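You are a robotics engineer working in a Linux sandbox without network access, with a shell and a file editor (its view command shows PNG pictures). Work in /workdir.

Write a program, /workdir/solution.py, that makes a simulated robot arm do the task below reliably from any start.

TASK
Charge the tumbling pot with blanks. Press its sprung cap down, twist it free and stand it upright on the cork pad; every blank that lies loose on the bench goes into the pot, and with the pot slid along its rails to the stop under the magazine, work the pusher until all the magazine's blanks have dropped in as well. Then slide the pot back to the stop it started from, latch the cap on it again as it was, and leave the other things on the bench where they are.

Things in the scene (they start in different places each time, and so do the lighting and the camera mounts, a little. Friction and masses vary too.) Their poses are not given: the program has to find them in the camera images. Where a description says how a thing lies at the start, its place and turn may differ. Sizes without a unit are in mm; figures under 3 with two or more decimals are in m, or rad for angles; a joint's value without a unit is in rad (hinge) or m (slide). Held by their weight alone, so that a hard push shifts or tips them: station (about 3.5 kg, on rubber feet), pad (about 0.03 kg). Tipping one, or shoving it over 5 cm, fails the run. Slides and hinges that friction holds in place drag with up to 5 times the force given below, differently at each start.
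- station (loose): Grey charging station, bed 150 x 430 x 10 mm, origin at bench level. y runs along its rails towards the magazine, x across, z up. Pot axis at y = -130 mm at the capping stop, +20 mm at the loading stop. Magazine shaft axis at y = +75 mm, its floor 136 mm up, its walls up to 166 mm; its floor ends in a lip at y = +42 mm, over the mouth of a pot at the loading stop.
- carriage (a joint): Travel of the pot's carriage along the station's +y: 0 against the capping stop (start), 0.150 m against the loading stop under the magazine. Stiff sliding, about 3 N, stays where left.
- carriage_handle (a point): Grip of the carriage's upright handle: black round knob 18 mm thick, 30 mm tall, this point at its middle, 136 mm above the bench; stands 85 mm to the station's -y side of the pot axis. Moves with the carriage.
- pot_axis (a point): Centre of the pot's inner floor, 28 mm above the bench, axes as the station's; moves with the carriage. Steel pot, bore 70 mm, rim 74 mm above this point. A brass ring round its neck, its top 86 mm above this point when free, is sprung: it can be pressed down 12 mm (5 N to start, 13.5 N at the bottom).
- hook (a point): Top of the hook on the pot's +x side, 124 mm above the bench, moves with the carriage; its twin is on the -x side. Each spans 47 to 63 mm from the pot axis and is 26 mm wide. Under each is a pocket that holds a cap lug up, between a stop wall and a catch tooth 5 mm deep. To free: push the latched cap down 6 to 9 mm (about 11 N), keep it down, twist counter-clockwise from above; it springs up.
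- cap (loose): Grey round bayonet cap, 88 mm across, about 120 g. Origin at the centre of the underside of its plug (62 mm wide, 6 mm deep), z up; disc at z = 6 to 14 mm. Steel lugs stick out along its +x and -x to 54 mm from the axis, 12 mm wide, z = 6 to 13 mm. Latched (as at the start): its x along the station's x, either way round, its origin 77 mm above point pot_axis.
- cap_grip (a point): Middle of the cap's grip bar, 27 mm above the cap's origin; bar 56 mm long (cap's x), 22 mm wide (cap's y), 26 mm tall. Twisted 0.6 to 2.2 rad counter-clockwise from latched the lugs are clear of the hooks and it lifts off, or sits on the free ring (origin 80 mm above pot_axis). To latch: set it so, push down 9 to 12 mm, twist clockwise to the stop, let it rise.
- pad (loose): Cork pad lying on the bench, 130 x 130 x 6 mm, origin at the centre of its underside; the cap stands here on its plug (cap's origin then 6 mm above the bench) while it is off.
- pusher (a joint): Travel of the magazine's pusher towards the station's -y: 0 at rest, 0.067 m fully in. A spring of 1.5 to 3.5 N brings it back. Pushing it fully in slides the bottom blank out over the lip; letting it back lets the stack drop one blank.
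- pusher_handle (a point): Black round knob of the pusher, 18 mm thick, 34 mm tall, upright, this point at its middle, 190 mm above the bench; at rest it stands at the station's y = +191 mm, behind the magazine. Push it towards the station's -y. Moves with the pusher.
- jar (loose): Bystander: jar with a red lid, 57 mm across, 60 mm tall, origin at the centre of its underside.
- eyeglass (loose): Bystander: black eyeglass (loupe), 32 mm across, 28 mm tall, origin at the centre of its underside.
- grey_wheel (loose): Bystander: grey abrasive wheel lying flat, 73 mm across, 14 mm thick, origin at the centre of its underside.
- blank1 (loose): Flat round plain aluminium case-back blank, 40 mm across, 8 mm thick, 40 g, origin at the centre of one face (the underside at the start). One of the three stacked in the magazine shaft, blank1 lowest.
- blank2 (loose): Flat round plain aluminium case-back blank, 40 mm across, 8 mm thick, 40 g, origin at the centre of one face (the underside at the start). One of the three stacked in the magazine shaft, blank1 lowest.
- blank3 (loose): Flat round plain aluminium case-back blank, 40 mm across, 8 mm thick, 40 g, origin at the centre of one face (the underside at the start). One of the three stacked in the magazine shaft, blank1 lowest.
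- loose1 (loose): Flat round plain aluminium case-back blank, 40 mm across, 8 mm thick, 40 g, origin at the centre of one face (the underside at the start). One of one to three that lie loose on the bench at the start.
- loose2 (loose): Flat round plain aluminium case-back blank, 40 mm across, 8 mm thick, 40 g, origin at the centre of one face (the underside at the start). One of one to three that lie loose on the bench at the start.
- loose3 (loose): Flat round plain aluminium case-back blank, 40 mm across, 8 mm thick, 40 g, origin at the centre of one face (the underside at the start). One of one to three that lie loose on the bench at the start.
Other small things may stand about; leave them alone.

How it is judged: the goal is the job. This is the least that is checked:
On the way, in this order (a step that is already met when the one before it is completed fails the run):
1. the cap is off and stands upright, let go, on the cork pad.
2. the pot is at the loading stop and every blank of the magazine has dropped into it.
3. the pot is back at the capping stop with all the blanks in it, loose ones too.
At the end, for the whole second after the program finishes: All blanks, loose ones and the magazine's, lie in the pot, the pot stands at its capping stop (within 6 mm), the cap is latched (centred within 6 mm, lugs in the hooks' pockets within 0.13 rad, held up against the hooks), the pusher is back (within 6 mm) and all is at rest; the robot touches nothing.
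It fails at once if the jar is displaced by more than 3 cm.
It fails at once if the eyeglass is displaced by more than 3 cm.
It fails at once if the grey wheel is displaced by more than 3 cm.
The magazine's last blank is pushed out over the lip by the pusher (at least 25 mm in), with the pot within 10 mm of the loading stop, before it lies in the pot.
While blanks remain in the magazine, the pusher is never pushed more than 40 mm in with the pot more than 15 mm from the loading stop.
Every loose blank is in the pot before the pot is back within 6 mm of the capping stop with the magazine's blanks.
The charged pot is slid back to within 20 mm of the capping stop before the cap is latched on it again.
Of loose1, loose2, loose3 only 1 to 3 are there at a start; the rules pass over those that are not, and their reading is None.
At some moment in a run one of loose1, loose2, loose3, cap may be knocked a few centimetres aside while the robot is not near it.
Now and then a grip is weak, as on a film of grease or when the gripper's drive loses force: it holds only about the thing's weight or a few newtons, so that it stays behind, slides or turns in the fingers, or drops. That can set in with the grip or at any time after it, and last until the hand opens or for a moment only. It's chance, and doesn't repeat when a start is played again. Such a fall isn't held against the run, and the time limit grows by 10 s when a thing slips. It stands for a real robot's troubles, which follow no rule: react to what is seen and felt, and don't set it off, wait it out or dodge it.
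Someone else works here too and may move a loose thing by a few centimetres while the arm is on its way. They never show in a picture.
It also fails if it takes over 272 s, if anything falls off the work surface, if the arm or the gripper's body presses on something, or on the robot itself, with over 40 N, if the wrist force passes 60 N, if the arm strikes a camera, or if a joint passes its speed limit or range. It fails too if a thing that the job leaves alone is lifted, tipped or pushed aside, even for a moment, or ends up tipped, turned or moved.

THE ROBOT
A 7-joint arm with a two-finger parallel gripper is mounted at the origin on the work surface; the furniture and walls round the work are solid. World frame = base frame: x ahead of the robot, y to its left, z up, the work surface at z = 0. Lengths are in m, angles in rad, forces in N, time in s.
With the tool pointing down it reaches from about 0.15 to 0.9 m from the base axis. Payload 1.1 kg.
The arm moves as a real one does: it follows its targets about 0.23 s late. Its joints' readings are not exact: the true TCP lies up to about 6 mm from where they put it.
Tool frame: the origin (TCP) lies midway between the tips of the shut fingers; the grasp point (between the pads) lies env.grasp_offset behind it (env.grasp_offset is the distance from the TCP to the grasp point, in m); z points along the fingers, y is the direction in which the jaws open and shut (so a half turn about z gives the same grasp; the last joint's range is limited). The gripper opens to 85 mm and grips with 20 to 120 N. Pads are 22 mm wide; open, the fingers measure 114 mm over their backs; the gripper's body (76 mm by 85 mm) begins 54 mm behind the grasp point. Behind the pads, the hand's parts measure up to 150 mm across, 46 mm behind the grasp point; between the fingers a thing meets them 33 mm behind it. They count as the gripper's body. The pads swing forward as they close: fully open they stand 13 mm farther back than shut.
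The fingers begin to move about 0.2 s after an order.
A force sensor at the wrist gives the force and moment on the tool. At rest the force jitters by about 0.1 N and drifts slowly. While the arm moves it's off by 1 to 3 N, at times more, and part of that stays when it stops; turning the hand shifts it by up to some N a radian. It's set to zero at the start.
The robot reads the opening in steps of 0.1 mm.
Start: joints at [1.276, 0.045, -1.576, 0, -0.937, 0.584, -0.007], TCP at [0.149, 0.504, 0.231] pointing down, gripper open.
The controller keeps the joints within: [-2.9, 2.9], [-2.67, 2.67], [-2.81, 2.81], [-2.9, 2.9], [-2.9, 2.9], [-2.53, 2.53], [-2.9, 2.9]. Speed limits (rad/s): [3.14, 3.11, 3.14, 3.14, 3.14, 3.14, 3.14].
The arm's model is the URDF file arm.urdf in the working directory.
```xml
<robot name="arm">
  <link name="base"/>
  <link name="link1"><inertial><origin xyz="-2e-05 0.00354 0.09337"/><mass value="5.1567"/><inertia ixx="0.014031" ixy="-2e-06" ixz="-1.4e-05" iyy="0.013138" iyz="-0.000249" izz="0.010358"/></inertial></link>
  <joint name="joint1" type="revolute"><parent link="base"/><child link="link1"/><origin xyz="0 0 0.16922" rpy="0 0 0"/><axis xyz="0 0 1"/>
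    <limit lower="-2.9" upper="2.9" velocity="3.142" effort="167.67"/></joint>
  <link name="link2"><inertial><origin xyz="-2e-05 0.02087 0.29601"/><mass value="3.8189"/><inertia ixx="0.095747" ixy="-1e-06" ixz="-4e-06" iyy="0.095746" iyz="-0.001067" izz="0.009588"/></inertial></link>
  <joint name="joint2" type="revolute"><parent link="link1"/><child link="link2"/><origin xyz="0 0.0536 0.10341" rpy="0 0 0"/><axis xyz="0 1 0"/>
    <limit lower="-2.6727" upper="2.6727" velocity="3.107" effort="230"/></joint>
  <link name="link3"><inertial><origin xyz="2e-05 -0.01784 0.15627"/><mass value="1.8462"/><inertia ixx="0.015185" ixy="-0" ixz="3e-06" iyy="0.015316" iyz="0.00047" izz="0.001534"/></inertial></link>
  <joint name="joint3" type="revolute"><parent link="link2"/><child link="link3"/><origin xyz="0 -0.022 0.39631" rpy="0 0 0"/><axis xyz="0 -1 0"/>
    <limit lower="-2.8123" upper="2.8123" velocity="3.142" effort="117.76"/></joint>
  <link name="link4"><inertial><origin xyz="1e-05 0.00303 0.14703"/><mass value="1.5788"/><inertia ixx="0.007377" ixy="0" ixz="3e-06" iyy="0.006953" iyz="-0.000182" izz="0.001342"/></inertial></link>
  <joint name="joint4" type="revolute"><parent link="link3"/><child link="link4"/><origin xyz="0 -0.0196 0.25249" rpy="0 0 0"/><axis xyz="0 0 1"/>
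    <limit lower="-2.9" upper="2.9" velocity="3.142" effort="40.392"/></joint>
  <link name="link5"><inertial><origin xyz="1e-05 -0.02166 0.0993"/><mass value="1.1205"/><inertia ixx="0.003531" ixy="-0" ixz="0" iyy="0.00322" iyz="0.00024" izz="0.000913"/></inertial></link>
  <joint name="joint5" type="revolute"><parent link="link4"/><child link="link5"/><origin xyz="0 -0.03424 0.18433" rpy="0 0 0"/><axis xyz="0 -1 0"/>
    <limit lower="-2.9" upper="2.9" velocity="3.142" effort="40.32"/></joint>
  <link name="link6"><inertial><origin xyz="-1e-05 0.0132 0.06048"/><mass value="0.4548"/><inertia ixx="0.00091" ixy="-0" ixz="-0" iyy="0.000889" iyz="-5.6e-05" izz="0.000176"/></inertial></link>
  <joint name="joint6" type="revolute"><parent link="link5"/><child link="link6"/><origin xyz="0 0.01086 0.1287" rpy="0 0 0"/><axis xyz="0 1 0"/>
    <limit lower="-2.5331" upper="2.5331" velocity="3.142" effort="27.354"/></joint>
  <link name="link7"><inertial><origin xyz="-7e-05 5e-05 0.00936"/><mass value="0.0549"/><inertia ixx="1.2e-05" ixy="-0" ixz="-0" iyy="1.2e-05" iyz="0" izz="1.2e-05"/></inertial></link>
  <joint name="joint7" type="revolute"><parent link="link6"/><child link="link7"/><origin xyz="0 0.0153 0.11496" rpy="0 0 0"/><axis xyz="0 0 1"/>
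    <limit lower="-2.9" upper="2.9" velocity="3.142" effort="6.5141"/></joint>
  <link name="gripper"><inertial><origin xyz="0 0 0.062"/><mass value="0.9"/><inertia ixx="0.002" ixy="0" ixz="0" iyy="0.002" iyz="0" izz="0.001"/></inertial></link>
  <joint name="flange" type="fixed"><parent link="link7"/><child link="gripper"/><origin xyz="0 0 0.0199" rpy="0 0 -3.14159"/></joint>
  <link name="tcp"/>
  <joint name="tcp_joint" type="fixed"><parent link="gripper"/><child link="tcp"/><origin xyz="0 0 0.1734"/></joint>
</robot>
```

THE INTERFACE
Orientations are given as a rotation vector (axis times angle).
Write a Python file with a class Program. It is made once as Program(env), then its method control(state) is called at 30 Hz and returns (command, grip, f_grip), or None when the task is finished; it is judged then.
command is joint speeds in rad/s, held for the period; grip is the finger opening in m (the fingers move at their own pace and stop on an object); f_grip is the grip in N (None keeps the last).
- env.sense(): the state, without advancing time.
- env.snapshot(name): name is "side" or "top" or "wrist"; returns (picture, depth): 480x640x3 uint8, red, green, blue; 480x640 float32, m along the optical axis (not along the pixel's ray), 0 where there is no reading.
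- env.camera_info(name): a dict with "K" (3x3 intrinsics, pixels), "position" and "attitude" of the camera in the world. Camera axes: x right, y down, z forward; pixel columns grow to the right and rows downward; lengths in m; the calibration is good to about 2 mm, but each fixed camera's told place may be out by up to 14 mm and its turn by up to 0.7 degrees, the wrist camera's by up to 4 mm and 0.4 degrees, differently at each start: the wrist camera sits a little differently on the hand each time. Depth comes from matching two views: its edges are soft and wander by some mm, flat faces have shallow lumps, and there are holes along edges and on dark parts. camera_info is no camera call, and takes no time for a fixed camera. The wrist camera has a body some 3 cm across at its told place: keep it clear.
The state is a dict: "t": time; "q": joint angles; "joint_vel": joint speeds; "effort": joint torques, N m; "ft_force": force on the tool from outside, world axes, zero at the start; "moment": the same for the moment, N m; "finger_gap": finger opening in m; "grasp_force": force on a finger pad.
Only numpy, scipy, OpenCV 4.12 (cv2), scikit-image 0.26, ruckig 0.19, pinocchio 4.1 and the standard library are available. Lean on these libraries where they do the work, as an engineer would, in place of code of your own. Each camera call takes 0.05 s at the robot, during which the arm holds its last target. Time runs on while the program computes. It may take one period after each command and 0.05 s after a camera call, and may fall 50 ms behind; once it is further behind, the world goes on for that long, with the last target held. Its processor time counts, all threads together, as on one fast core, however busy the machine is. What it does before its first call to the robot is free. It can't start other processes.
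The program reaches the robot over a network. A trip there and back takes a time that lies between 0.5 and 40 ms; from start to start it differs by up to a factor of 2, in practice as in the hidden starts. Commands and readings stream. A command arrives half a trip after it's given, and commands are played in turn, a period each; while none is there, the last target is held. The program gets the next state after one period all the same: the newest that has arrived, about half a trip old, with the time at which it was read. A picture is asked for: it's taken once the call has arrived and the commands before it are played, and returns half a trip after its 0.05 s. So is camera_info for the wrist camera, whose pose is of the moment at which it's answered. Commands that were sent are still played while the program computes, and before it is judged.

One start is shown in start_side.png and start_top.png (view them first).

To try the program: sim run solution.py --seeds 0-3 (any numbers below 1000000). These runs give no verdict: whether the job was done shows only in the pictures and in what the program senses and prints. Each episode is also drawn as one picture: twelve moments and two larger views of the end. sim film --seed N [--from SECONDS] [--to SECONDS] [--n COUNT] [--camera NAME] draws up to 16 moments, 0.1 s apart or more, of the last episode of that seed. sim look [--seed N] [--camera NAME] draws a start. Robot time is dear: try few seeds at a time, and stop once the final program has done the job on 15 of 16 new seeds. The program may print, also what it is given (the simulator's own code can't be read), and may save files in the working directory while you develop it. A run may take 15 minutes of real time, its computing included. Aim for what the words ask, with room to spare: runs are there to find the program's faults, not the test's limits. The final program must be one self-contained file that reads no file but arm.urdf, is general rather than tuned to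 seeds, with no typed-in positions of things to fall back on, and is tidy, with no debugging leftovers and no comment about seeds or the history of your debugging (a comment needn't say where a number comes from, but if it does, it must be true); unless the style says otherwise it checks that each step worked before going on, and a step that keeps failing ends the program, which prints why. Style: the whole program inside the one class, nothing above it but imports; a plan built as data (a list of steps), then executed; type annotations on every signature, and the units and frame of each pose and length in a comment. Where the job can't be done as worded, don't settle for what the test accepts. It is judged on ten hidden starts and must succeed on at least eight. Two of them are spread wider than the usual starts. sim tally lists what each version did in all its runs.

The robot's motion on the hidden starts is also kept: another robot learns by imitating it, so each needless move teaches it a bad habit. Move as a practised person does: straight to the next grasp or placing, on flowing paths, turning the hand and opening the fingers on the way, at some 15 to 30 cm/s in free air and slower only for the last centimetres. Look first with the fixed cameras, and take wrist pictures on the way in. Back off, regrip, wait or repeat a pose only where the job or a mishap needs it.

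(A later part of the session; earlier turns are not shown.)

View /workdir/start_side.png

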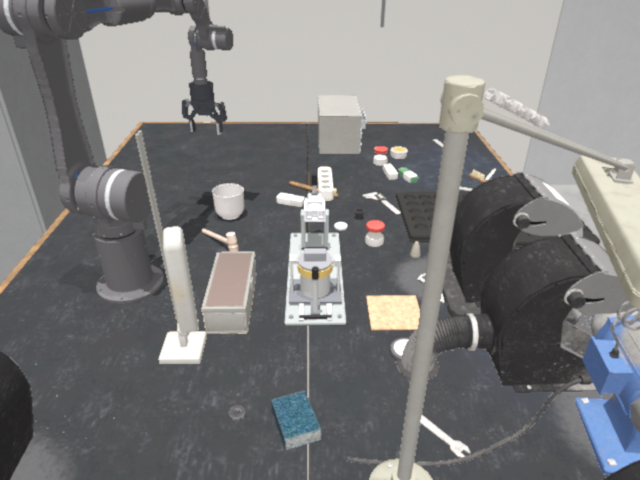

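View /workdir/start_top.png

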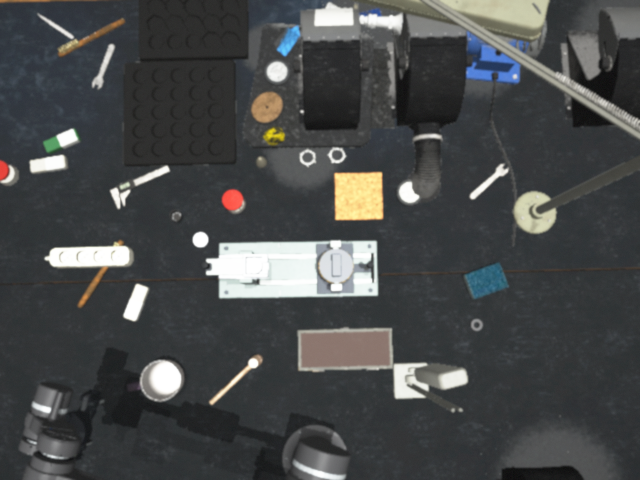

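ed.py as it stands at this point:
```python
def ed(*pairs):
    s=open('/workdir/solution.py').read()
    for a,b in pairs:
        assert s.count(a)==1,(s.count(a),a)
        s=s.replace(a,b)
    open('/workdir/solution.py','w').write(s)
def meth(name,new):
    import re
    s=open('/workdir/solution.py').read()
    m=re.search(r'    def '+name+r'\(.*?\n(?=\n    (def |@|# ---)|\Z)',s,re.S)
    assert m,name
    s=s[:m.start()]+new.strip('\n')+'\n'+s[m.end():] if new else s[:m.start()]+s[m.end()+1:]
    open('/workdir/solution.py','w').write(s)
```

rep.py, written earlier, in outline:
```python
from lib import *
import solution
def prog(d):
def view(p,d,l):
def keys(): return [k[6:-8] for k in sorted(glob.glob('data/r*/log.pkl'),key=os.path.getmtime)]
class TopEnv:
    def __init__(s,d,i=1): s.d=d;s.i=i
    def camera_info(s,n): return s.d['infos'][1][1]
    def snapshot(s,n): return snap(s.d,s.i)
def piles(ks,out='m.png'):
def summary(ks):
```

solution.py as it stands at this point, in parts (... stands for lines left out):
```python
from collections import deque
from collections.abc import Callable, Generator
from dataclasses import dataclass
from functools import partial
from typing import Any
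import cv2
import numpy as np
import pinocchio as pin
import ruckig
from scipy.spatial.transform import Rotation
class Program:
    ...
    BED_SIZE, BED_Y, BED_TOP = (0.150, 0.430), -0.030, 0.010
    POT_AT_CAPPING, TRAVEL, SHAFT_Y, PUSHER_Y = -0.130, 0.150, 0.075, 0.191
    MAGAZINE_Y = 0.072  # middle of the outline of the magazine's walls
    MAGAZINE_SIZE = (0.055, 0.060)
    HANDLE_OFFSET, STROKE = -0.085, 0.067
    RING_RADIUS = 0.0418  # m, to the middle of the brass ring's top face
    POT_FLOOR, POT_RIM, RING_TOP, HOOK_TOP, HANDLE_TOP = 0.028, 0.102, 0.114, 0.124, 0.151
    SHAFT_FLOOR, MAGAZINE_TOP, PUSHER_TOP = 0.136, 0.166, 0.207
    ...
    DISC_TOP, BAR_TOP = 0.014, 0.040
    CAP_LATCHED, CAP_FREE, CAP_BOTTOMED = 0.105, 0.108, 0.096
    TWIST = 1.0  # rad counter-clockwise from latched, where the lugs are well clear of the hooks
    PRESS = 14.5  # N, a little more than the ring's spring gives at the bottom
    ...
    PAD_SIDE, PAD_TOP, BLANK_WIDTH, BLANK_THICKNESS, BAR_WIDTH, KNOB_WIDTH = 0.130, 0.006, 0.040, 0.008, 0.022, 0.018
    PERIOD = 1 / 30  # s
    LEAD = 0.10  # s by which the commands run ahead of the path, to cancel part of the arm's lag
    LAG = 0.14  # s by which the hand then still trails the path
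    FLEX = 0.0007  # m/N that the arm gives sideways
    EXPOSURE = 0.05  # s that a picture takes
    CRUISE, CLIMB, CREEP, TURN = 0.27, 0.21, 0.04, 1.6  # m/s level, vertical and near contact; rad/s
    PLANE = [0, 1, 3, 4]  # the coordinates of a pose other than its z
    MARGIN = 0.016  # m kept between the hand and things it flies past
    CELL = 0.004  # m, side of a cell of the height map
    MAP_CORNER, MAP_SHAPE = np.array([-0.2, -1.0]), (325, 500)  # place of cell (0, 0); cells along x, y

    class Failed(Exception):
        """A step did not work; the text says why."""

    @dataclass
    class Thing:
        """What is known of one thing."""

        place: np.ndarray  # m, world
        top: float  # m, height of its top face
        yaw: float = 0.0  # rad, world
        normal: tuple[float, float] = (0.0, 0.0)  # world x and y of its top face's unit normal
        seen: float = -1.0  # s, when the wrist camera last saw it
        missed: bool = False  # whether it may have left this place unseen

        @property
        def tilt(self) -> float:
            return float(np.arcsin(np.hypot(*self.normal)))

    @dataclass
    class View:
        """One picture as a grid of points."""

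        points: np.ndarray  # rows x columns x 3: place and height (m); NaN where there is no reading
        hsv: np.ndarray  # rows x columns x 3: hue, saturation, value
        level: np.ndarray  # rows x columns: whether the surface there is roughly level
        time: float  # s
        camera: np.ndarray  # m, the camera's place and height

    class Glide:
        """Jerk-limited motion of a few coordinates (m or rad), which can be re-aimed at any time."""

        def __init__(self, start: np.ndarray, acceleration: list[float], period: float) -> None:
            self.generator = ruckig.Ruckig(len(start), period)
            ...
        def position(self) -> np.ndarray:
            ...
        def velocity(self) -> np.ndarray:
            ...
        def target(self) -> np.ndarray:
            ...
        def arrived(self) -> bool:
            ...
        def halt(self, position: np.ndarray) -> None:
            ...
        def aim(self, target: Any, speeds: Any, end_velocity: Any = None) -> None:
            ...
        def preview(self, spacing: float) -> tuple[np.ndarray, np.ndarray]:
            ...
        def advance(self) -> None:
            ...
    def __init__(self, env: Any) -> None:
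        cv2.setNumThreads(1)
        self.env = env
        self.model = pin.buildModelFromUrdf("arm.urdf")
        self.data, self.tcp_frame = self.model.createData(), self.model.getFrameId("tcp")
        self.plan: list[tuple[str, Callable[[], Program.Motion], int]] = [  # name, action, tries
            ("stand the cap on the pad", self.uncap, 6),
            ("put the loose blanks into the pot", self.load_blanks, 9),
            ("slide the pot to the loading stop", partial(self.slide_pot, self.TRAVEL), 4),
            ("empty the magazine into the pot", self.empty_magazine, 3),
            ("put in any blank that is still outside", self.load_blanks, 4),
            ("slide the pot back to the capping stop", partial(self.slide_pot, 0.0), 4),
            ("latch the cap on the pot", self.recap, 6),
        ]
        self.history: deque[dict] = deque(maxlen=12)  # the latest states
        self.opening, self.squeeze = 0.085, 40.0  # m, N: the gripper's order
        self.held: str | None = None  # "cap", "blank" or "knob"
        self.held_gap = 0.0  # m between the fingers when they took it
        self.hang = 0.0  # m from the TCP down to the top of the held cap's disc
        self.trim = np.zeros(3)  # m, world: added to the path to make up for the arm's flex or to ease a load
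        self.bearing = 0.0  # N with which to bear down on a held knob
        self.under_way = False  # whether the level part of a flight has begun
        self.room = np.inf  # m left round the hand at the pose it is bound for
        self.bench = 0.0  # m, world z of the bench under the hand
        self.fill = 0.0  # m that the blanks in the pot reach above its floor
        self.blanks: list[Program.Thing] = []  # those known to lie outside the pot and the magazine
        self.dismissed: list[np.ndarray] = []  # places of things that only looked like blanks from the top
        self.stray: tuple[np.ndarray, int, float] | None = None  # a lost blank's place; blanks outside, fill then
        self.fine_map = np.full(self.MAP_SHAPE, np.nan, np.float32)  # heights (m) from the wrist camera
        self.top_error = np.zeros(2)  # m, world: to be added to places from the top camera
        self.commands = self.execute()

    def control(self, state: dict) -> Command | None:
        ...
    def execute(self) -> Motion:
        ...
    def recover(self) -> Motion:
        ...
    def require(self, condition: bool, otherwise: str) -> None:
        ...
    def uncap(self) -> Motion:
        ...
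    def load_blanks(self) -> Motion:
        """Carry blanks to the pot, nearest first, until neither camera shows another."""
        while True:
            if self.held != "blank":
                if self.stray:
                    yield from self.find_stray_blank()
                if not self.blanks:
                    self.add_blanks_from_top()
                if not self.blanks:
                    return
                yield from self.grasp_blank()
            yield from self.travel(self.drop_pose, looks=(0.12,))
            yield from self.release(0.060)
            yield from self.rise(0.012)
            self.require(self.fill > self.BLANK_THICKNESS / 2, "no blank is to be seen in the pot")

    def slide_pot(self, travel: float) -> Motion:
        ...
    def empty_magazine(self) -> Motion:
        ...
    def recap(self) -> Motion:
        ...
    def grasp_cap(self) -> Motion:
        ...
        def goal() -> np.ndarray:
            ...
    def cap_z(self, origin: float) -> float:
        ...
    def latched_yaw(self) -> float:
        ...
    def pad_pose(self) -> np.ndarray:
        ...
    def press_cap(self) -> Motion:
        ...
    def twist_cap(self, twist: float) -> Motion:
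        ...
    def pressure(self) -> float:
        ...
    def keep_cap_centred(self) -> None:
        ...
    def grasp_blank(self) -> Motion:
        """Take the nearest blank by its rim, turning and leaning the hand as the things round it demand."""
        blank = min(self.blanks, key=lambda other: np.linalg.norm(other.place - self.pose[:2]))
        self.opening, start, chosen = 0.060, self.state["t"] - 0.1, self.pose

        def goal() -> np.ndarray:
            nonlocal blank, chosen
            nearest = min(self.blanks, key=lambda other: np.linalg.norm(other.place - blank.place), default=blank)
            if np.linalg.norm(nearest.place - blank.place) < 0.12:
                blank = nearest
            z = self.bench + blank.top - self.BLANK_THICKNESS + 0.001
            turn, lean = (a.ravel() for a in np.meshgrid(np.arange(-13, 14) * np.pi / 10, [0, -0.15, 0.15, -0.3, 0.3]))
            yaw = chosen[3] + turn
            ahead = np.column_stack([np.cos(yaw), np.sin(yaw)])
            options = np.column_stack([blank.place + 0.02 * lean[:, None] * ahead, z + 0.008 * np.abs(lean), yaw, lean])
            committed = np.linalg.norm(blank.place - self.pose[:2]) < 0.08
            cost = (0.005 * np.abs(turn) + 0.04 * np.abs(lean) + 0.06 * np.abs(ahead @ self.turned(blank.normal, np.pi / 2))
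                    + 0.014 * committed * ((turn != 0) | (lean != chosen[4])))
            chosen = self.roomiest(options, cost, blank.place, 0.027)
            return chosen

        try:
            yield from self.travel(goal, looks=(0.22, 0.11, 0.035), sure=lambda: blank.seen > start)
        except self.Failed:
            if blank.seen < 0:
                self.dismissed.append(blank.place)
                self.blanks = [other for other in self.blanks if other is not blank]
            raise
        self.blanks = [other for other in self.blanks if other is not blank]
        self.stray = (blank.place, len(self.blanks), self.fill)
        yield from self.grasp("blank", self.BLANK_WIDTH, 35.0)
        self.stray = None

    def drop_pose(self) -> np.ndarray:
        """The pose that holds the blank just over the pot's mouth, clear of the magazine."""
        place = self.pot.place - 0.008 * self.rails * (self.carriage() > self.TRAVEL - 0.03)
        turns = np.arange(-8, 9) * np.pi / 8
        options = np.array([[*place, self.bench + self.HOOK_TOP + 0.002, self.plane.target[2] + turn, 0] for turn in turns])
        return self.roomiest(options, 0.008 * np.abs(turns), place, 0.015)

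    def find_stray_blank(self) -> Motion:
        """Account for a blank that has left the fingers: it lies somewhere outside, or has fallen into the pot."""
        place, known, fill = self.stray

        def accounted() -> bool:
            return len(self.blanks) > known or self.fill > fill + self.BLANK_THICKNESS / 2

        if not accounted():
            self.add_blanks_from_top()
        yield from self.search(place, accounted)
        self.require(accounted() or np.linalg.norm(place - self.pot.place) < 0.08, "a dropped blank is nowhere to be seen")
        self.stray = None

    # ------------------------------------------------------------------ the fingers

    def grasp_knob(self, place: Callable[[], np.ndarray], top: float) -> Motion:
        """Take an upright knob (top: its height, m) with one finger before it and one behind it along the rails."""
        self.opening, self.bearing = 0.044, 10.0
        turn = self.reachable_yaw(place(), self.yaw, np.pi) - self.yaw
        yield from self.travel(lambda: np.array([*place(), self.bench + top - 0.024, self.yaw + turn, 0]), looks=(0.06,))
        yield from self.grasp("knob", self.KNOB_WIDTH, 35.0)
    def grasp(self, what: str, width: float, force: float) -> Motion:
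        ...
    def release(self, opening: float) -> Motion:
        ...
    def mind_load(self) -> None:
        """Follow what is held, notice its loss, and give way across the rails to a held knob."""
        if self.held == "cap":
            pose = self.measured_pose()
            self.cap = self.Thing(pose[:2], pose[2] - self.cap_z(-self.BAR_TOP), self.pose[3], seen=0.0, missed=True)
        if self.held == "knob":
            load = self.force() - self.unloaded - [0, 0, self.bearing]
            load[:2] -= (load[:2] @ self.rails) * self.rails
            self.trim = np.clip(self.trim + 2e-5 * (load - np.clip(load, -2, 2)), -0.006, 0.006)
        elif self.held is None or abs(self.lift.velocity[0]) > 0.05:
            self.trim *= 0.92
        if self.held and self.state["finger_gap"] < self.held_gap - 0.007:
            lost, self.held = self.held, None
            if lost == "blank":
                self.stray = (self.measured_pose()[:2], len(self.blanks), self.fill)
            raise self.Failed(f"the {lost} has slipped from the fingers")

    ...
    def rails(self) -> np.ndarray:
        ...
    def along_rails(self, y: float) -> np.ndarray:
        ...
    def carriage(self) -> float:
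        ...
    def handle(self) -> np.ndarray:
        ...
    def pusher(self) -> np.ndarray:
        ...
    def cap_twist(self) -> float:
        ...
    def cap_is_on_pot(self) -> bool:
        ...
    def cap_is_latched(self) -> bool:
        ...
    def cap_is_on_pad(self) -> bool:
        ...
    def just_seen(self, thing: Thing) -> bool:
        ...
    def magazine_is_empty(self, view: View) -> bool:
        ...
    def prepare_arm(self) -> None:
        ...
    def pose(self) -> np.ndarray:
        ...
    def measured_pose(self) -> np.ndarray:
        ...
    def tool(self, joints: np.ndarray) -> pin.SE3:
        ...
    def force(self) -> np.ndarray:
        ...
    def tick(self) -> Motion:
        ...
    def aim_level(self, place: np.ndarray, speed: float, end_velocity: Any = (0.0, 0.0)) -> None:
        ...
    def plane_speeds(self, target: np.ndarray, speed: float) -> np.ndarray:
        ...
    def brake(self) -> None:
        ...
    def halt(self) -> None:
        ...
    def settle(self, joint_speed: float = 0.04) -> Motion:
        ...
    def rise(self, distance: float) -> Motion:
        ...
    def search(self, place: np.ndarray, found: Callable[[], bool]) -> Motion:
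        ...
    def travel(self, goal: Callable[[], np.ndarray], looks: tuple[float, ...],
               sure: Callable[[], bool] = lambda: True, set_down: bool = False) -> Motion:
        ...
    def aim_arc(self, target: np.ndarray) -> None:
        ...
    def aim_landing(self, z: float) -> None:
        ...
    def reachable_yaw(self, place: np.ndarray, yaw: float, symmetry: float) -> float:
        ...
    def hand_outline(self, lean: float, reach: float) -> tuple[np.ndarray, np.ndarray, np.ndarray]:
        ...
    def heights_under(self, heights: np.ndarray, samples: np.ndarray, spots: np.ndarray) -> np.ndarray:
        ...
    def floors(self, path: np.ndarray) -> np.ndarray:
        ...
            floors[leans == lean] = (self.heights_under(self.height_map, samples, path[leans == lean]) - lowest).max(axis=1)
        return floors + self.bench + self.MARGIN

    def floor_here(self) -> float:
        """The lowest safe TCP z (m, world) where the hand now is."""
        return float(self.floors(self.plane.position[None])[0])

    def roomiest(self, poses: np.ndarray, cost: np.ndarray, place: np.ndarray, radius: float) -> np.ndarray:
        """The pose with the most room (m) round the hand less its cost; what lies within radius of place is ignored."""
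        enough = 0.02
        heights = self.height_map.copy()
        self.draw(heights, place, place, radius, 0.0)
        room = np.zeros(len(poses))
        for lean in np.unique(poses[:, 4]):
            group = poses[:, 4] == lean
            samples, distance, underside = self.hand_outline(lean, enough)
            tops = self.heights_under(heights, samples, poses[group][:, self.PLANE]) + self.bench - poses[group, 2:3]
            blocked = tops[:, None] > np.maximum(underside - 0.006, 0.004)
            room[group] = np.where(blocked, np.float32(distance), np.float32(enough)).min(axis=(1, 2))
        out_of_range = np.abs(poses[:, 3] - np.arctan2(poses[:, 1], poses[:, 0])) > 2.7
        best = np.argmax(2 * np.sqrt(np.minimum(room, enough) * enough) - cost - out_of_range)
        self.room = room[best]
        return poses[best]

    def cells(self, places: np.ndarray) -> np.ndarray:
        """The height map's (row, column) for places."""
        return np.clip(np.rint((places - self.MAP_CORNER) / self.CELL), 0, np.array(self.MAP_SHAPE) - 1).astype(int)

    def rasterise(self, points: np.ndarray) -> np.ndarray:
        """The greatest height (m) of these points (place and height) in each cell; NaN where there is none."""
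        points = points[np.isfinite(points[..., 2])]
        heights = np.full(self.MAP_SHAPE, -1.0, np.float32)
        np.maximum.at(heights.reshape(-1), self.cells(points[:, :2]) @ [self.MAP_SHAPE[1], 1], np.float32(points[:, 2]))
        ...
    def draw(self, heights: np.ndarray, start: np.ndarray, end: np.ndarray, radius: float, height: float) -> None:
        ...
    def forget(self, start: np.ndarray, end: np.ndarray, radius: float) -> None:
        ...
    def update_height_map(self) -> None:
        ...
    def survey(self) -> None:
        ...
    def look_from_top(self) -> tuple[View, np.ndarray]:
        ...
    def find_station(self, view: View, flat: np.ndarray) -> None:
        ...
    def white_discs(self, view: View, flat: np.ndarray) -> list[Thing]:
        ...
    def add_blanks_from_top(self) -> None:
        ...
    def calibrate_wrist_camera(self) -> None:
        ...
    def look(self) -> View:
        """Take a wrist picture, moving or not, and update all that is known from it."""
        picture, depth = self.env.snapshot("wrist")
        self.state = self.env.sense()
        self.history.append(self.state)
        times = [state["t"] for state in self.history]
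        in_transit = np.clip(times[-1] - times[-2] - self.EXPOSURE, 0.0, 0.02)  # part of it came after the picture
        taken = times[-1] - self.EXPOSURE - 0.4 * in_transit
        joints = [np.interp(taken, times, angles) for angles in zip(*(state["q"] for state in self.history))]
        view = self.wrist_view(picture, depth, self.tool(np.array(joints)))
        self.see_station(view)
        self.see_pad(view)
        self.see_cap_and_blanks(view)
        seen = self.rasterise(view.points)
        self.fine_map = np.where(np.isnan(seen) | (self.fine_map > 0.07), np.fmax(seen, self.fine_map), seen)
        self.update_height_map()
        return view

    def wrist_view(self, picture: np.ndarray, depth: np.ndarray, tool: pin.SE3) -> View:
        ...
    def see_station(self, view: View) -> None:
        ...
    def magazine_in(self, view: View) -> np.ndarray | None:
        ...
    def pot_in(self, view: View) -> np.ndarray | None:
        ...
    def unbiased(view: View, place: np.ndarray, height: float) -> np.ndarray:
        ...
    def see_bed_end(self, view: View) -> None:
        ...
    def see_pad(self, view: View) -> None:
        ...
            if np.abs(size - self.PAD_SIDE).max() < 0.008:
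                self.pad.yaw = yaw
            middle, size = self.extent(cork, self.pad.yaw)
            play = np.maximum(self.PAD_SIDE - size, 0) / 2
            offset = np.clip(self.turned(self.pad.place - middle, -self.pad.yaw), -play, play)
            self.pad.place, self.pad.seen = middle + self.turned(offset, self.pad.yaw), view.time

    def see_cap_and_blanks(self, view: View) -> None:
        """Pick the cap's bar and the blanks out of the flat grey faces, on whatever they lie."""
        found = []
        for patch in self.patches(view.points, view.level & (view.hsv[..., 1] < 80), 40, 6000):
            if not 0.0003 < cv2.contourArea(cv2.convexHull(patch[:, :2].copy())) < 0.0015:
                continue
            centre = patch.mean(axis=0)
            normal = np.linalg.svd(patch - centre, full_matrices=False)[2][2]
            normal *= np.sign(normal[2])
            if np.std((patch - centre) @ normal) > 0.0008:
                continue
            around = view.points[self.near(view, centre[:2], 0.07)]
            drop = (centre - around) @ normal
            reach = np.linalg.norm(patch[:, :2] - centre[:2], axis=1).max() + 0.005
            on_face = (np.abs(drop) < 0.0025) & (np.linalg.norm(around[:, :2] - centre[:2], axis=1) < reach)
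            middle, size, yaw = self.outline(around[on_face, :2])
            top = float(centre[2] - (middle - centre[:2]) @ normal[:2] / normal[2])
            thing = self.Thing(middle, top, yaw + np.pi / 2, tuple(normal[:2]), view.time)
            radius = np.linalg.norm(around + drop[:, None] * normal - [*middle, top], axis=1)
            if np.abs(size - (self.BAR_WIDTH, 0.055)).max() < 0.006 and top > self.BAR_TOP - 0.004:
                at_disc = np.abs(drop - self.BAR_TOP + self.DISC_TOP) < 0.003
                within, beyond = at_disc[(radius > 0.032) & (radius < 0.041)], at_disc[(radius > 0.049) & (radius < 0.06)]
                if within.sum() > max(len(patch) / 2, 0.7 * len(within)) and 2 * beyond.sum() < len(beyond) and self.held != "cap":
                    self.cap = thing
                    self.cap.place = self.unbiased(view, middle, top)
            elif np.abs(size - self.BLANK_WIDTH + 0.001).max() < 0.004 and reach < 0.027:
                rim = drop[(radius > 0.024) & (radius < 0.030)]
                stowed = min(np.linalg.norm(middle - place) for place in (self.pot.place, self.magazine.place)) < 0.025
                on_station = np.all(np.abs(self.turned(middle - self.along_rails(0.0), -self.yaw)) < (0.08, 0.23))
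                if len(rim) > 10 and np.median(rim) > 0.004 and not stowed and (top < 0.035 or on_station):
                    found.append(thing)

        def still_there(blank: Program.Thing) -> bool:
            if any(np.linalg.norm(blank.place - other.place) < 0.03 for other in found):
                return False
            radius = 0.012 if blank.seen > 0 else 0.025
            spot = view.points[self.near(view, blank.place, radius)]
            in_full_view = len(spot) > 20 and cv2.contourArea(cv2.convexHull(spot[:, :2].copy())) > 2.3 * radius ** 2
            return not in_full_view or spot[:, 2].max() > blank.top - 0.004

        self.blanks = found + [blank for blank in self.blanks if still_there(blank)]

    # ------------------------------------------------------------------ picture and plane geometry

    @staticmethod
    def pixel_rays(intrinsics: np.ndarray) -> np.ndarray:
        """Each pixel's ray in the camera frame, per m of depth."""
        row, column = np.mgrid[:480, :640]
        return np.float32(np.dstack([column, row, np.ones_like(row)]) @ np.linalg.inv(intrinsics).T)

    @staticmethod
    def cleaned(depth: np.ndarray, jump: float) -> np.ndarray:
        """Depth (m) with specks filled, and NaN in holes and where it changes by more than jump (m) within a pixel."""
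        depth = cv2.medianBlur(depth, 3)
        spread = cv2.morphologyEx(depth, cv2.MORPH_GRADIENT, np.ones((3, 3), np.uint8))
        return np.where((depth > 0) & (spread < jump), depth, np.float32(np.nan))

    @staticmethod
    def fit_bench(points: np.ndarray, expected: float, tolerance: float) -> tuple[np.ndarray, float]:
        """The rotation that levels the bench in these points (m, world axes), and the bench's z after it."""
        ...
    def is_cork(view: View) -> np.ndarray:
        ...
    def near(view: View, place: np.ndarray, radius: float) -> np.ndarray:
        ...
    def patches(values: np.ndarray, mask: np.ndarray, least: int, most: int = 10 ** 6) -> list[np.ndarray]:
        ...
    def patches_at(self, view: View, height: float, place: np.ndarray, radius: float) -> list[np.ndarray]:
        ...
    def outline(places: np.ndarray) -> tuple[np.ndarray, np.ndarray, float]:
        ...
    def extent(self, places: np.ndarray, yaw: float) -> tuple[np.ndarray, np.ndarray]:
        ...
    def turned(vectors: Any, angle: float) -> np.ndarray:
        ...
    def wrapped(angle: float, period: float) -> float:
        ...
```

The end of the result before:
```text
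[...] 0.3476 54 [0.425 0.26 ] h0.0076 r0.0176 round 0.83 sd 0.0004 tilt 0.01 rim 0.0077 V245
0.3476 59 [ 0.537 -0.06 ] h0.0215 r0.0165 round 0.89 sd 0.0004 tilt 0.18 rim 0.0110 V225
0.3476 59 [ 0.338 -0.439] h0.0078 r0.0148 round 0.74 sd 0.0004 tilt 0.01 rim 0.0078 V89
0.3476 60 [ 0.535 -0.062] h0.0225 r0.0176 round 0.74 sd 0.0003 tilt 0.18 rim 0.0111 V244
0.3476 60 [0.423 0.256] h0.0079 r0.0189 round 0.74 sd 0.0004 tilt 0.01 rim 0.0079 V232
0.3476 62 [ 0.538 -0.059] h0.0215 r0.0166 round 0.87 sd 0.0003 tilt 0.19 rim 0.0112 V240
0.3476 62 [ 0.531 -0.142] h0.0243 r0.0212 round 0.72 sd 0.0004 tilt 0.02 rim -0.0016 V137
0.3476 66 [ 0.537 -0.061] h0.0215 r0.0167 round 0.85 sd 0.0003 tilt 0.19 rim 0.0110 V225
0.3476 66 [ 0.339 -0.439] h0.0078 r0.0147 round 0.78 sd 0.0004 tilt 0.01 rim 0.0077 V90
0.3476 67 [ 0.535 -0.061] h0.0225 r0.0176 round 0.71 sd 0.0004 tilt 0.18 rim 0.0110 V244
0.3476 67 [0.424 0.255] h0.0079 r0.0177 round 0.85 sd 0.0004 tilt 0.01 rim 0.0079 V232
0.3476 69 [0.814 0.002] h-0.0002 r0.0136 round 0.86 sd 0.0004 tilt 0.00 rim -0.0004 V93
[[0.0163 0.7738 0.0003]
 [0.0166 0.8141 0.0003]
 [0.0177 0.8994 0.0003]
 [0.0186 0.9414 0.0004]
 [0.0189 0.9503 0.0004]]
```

```bash
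cd /workdir; cat > e6.py <<'E'
from ed import *
meth('see_cap_and_blanks','''
    def see_cap_and_blanks(self, view: View) -> None:
        """Pick the cap's bar and the blanks out of the small flat grey faces, on whatever they lie."""
        found = []
        for patch in self.patches(view.points, view.level & (view.hsv[..., 1] < 80), 40, 6000):
            area = cv2.contourArea(cv2.convexHull(patch[:, :2].copy()))
            if not 0.0004 < area < 0.0015:
                continue
            centre = patch.mean(axis=0)
            normal = np.linalg.svd(patch - centre, full_matrices=False)[2][2]
            normal *= np.sign(normal[2])
            if np.std((patch - centre) @ normal) > 0.0008:
                continue
            middle, radius = (np.array(value) / 1000 for value in cv2.minEnclosingCircle(1000 * patch[:, :2]))
            middle = np.append(middle, centre[2] - (middle - centre[:2]) @ normal[:2] / normal[2])
            face = self.Thing(middle[:2], float(middle[2]), normal=tuple(normal[:2]), seen=view.time)
            around = view.points[self.near(view, face.place, 0.07)] - middle
            drop = -around @ normal
            reach = np.linalg.norm(around + drop[:, None] * normal, axis=1)
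            if 0.016 < radius < 0.020 and area > 0.8 * np.pi * radius ** 2 and self.is_loose_blank(face, reach, drop):
                found.append(face)
            elif 0.022 < radius < 0.032 and self.held != "cap" and self.is_cap_bar(face, reach, drop):
                shift, size, yaw = self.outline(around[(np.abs(drop) < 0.0025) & (reach < 0.034), :2])
                if np.abs(size - (self.BAR_WIDTH, 0.055)).max() < 0.006:
                    face.place, face.yaw = self.unbiased(view, face.place + shift, face.top), yaw + np.pi / 2
                    self.cap = face

        def still_there(blank: Program.Thing) -> bool:
            if any(np.linalg.norm(blank.place - other.place) < 0.03 for other in found):
                return False
            radius = 0.012 if blank.seen > 0 else 0.025
            spot = view.points[self.near(view, blank.place, radius)]
            in_full_view = len(spot) > 20 and cv2.contourArea(cv2.convexHull(spot[:, :2].copy())) > 2.3 * radius ** 2
            return not in_full_view or spot[:, 2].max() > blank.top - 0.004

        self.blanks = found + [blank for blank in self.blanks if still_there(blank)]

    def is_loose_blank(self, face: Thing, reach: np.ndarray, drop: np.ndarray) -> bool:
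        """Whether a round face is solid, stands proud and is not yet stowed.

        reach and drop tell for the points round it how far (m) they lie from its middle and below it.
        """
        rim = drop[(reach > 0.023) & (reach < 0.029) & (drop > -0.012)]
        solid = np.all(np.abs(drop[reach < 0.01]) < 0.003)
        stowed = min(np.linalg.norm(face.place - place) for place in (self.pot.place, self.magazine.place)) < 0.025
        on_station = np.all(np.abs(self.turned(face.place - self.along_rails(0.0), -self.yaw)) < (0.08, 0.25))
        return bool(solid and np.sum(rim > 0.004) > max(10, 0.6 * len(rim)) and not stowed and (face.top < 0.06 or on_station))

    def is_cap_bar(self, face: Thing, reach: np.ndarray, drop: np.ndarray) -> bool:
        """Whether the cap's disc, and no wider surface, lies below a face; reach and drop (m) as for a blank."""
        at_disc = np.abs(drop - self.BAR_TOP + self.DISC_TOP) < 0.003
        within, beyond = at_disc[(reach > 0.032) & (reach < 0.041)], at_disc[(reach > 0.049) & (reach < 0.06)]
        return bool(face.top > self.BAR_TOP - 0.004 and within.sum() > max(40, 0.7 * len(within))
                    and 2 * beyond.sum() < len(beyond))
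''')
meth('roomiest','''
    def roomiest(self, poses: np.ndarray, cost: np.ndarray, place: np.ndarray, radius: float) -> np.ndarray:
        """The pose with the most room round the hand less its cost (m); what is within radius (m) of place is ignored."""
        enough, best, best_score = 0.02, poses[0], -np.inf
        heights = self.height_map.copy()
        self.draw(heights, place, place, radius, 0.0)
        cost = cost + (np.abs(poses[:, 3] - np.arctan2(poses[:, 1], poses[:, 0])) > 2.7)  # beyond the last joint's range
        for lean in sorted(set(poses[:, 4]), key=abs):
            group, group_cost = poses[poses[:, 4] == lean], cost[poses[:, 4] == lean]
            if 2 * enough - group_cost.min() <= best_score:
                continue
            samples, distance, underside = self.hand_outline(lean, enough)
            tops = self.heights_under(heights, samples, group[:, self.PLANE]) + self.bench - group[:, 2:3]
            blocked = tops[:, None] > np.maximum(underside - 0.006, underside.min() + 0.004)
            room = np.where(blocked, np.float32(distance), np.float32(enough)).min(axis=(1, 2)).clip(0, enough)
            overlap = (blocked & (distance == 0)).sum(axis=(1, 2))
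            score = 2 * np.sqrt(room * enough) - 0.01 * np.sqrt(overlap) - group_cost
            if score.max() > best_score:
                best, best_score, self.room = group[score.argmax()], score.max(), room[score.argmax()]
        return best
''')
ed(("np.maximum(underside - 0.006, underside.min() + 0.004)","np.maximum(underside - 0.006, 0.004 - 0.011 * abs(lean))"),
("[0, -0.15, 0.15, -0.3, 0.3]))","np.arange(-4, 5) * 0.15))"),
("blank.place + 0.02 * lean[:, None] * ahead, z + 0.008 * np.abs(lean), yaw, lean]","blank.place - 0.005 * lean[:, None] * ahead, z + 0.0095 * np.abs(lean), yaw, lean]"),
("""        self.stray = (blank.place, len(self.blanks), self.fill)
        yield from self.grasp("blank", self.BLANK_WIDTH, 35.0)
        self.stray = None
""","""        self.errand = self.Errand(blank.place, [other.place for other in self.blanks], self.fill)
        yield from self.grasp("blank", self.BLANK_WIDTH, 35.0)
"""),
("""        self.stray: tuple[np.ndarray, int, float] | None = None  # a lost blank's place; blanks outside, fill then
""","""        self.errand: Program.Errand | None = None
"""),
("""    @dataclass
    class View:""",'''    @dataclass
    class Errand:
        """A blank that has been taken up but is not yet in the pot."""

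        place: np.ndarray  # m, world: where it was last felt
        others: list[np.ndarray]  # m, world: the places of the other blanks when it was taken up
        fill: float  # m, how full the pot was then

    @dataclass
    class View:'''),
("                if self.stray:\n","                if self.errand:\n"),
("""            yield from self.release(0.060)
            yield from self.rise(0.012)
            self.require(self.fill > self.BLANK_THICKNESS / 2, "no blank is to be seen in the pot")
""","""            yield from self.release(0.060)
            yield from self.rise(0.012)
            self.require(self.fill > self.BLANK_THICKNESS / 2, "no blank is to be seen in the pot")
            self.errand = None
"""),
("""        if self.held and self.state["finger_gap"] < self.held_gap - 0.007:
            lost, self.held = self.held, None
            if lost == "blank":
                self.stray = (self.measured_pose()[:2], len(self.blanks), self.fill)
""","""        if self.held == "blank":
            self.errand.place = self.measured_pose()[:2]
        if self.held and self.state["finger_gap"] < self.held_gap - 0.005:
            lost, self.held = self.held, None
            if self.lift.velocity[0] < 0:
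                self.lift.halt(self.lift.position - self.LAG * self.lift.velocity)
"""),
)
meth('find_stray_blank','''
    def find_stray_blank(self) -> Motion:
        """Account for a blank that has left the fingers: it lies somewhere outside, or has fallen into the pot."""
        errand = self.errand

        def accounted() -> bool:
            return self.fill > errand.fill + self.BLANK_THICKNESS / 2 or any(
                all(np.linalg.norm(blank.place - place) > 0.025 for place in errand.others) for blank in self.blanks)

        if not accounted():
            self.add_blanks_from_top()
        yield from self.search(errand.place, accounted)
        over_a_mouth = min(np.linalg.norm(errand.place - thing.place) for thing in (self.pot, self.magazine)) < 0.08
        self.require(accounted() or over_a_mouth, "a dropped blank is nowhere to be seen")
        self.errand = None
''')
E
python e6.py; cat >> rep.py <<'E'
class ReplayEnv:
    def __init__(s,d): s.d=d;s.i=0
    def camera_info(s,n): return s.d['infos'][0 if n=='wrist' else 1][1]
    def snapshot(s,n): s.i+=1;return snap(s.d,s.i-1)
    def sense(s): return s.st
def replay(d):
    e=ReplayEnv(d);p=solution.Program(e);p.state=d['log'][0][0];p.history.append(p.state);p.prepare_arm();p.survey();wv=p.wrist_view
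    for l in d['looks']:
        x=[x for x in d['log'] if x[0]['t']<l['t']][-1];e.i=l['i'];e.st=dict(x[0],t=l['t']);p.held=l['held'];p.plane.halt(x[1][p.PLANE]);p.lift.halt(x[1][[2]])
        if l['held']=='cap' and not getattr(p,'_f',0): p._f=1;p.forget(p.pot.place,p.pot.place,.046)
        p.wrist_view=lambda a,b,c:wv(a,b,pin.SE3(l['tool']));p.look();yield p,l
E
python - <<'E'
from rep import *
import time
for k,i in [('0.3536',30),('0.3476',20),('0.3629',27),('0.3413',25),('0.3652',27)]:
    d=load(k)
    for p,l in replay(d):
        if l['i']==i:
            print(k,[(b.place.round(3),round(b.top,4)) for b in p.blanks]);p.held=None
            p.travel=lambda goal,**k:(yield goal())
            t=time.process_time();print('  ',next(p.grasp_blank()),p.room,time.process_time()-t)
            if k=='0.3536': c=p.cells(p.pot.place);cv2.imwrite('m.png',cv2.resize(hm(p.height_map[c[0]+40:c[0]-40:-1,c[1]+60:c[1]-50:-1],0,.2),None,fx=8,fy=8,interpolation=0))
            break
E
```

View /workdir/m.png

```text
0.3536 [(array([ 0.529, -0.244]), 0.0324), (array([0.522, 0.281]), 0.0081), (array([0.485, 0.395]), 0.0082)]
   [ 0.5269 -0.2421  0.0258 -0.7762  0.6   ] 0.0 0.016745322999999868
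0.3476 [(array([ 0.538, -0.059]), 0.0215), (array([0.425, 0.259]), 0.0078)]
   [ 0.5382 -0.0586  0.0105 -1.3029  0.    ] 0.02 0.009035642999999816
0.3629 [(array([ 0.59, -0.1 ]), 0.0159), (array([ 0.531, -0.416]), 0.0081), (array([0.512, 0.326]), 0.0081)]
   [ 0.59  -0.1    0.003  0.624  0.   ] 0.013038405 0.009238811999999985
0.3413 [(array([0.624, 0.364]), 0.0082)]
   [ 0.625   0.3626 -0.0027  2.0627  0.3   ] 0.001 0.016867610999999894
0.3652 [(array([0.539, 0.075]), 0.0184), (array([0.577, 0.412]), 0.008), (array([0.549, 0.344]), 0.008)]
   [0.5378 0.0741 0.0095 0.4856 0.3   ] 0.008 0.01656268900000013
```

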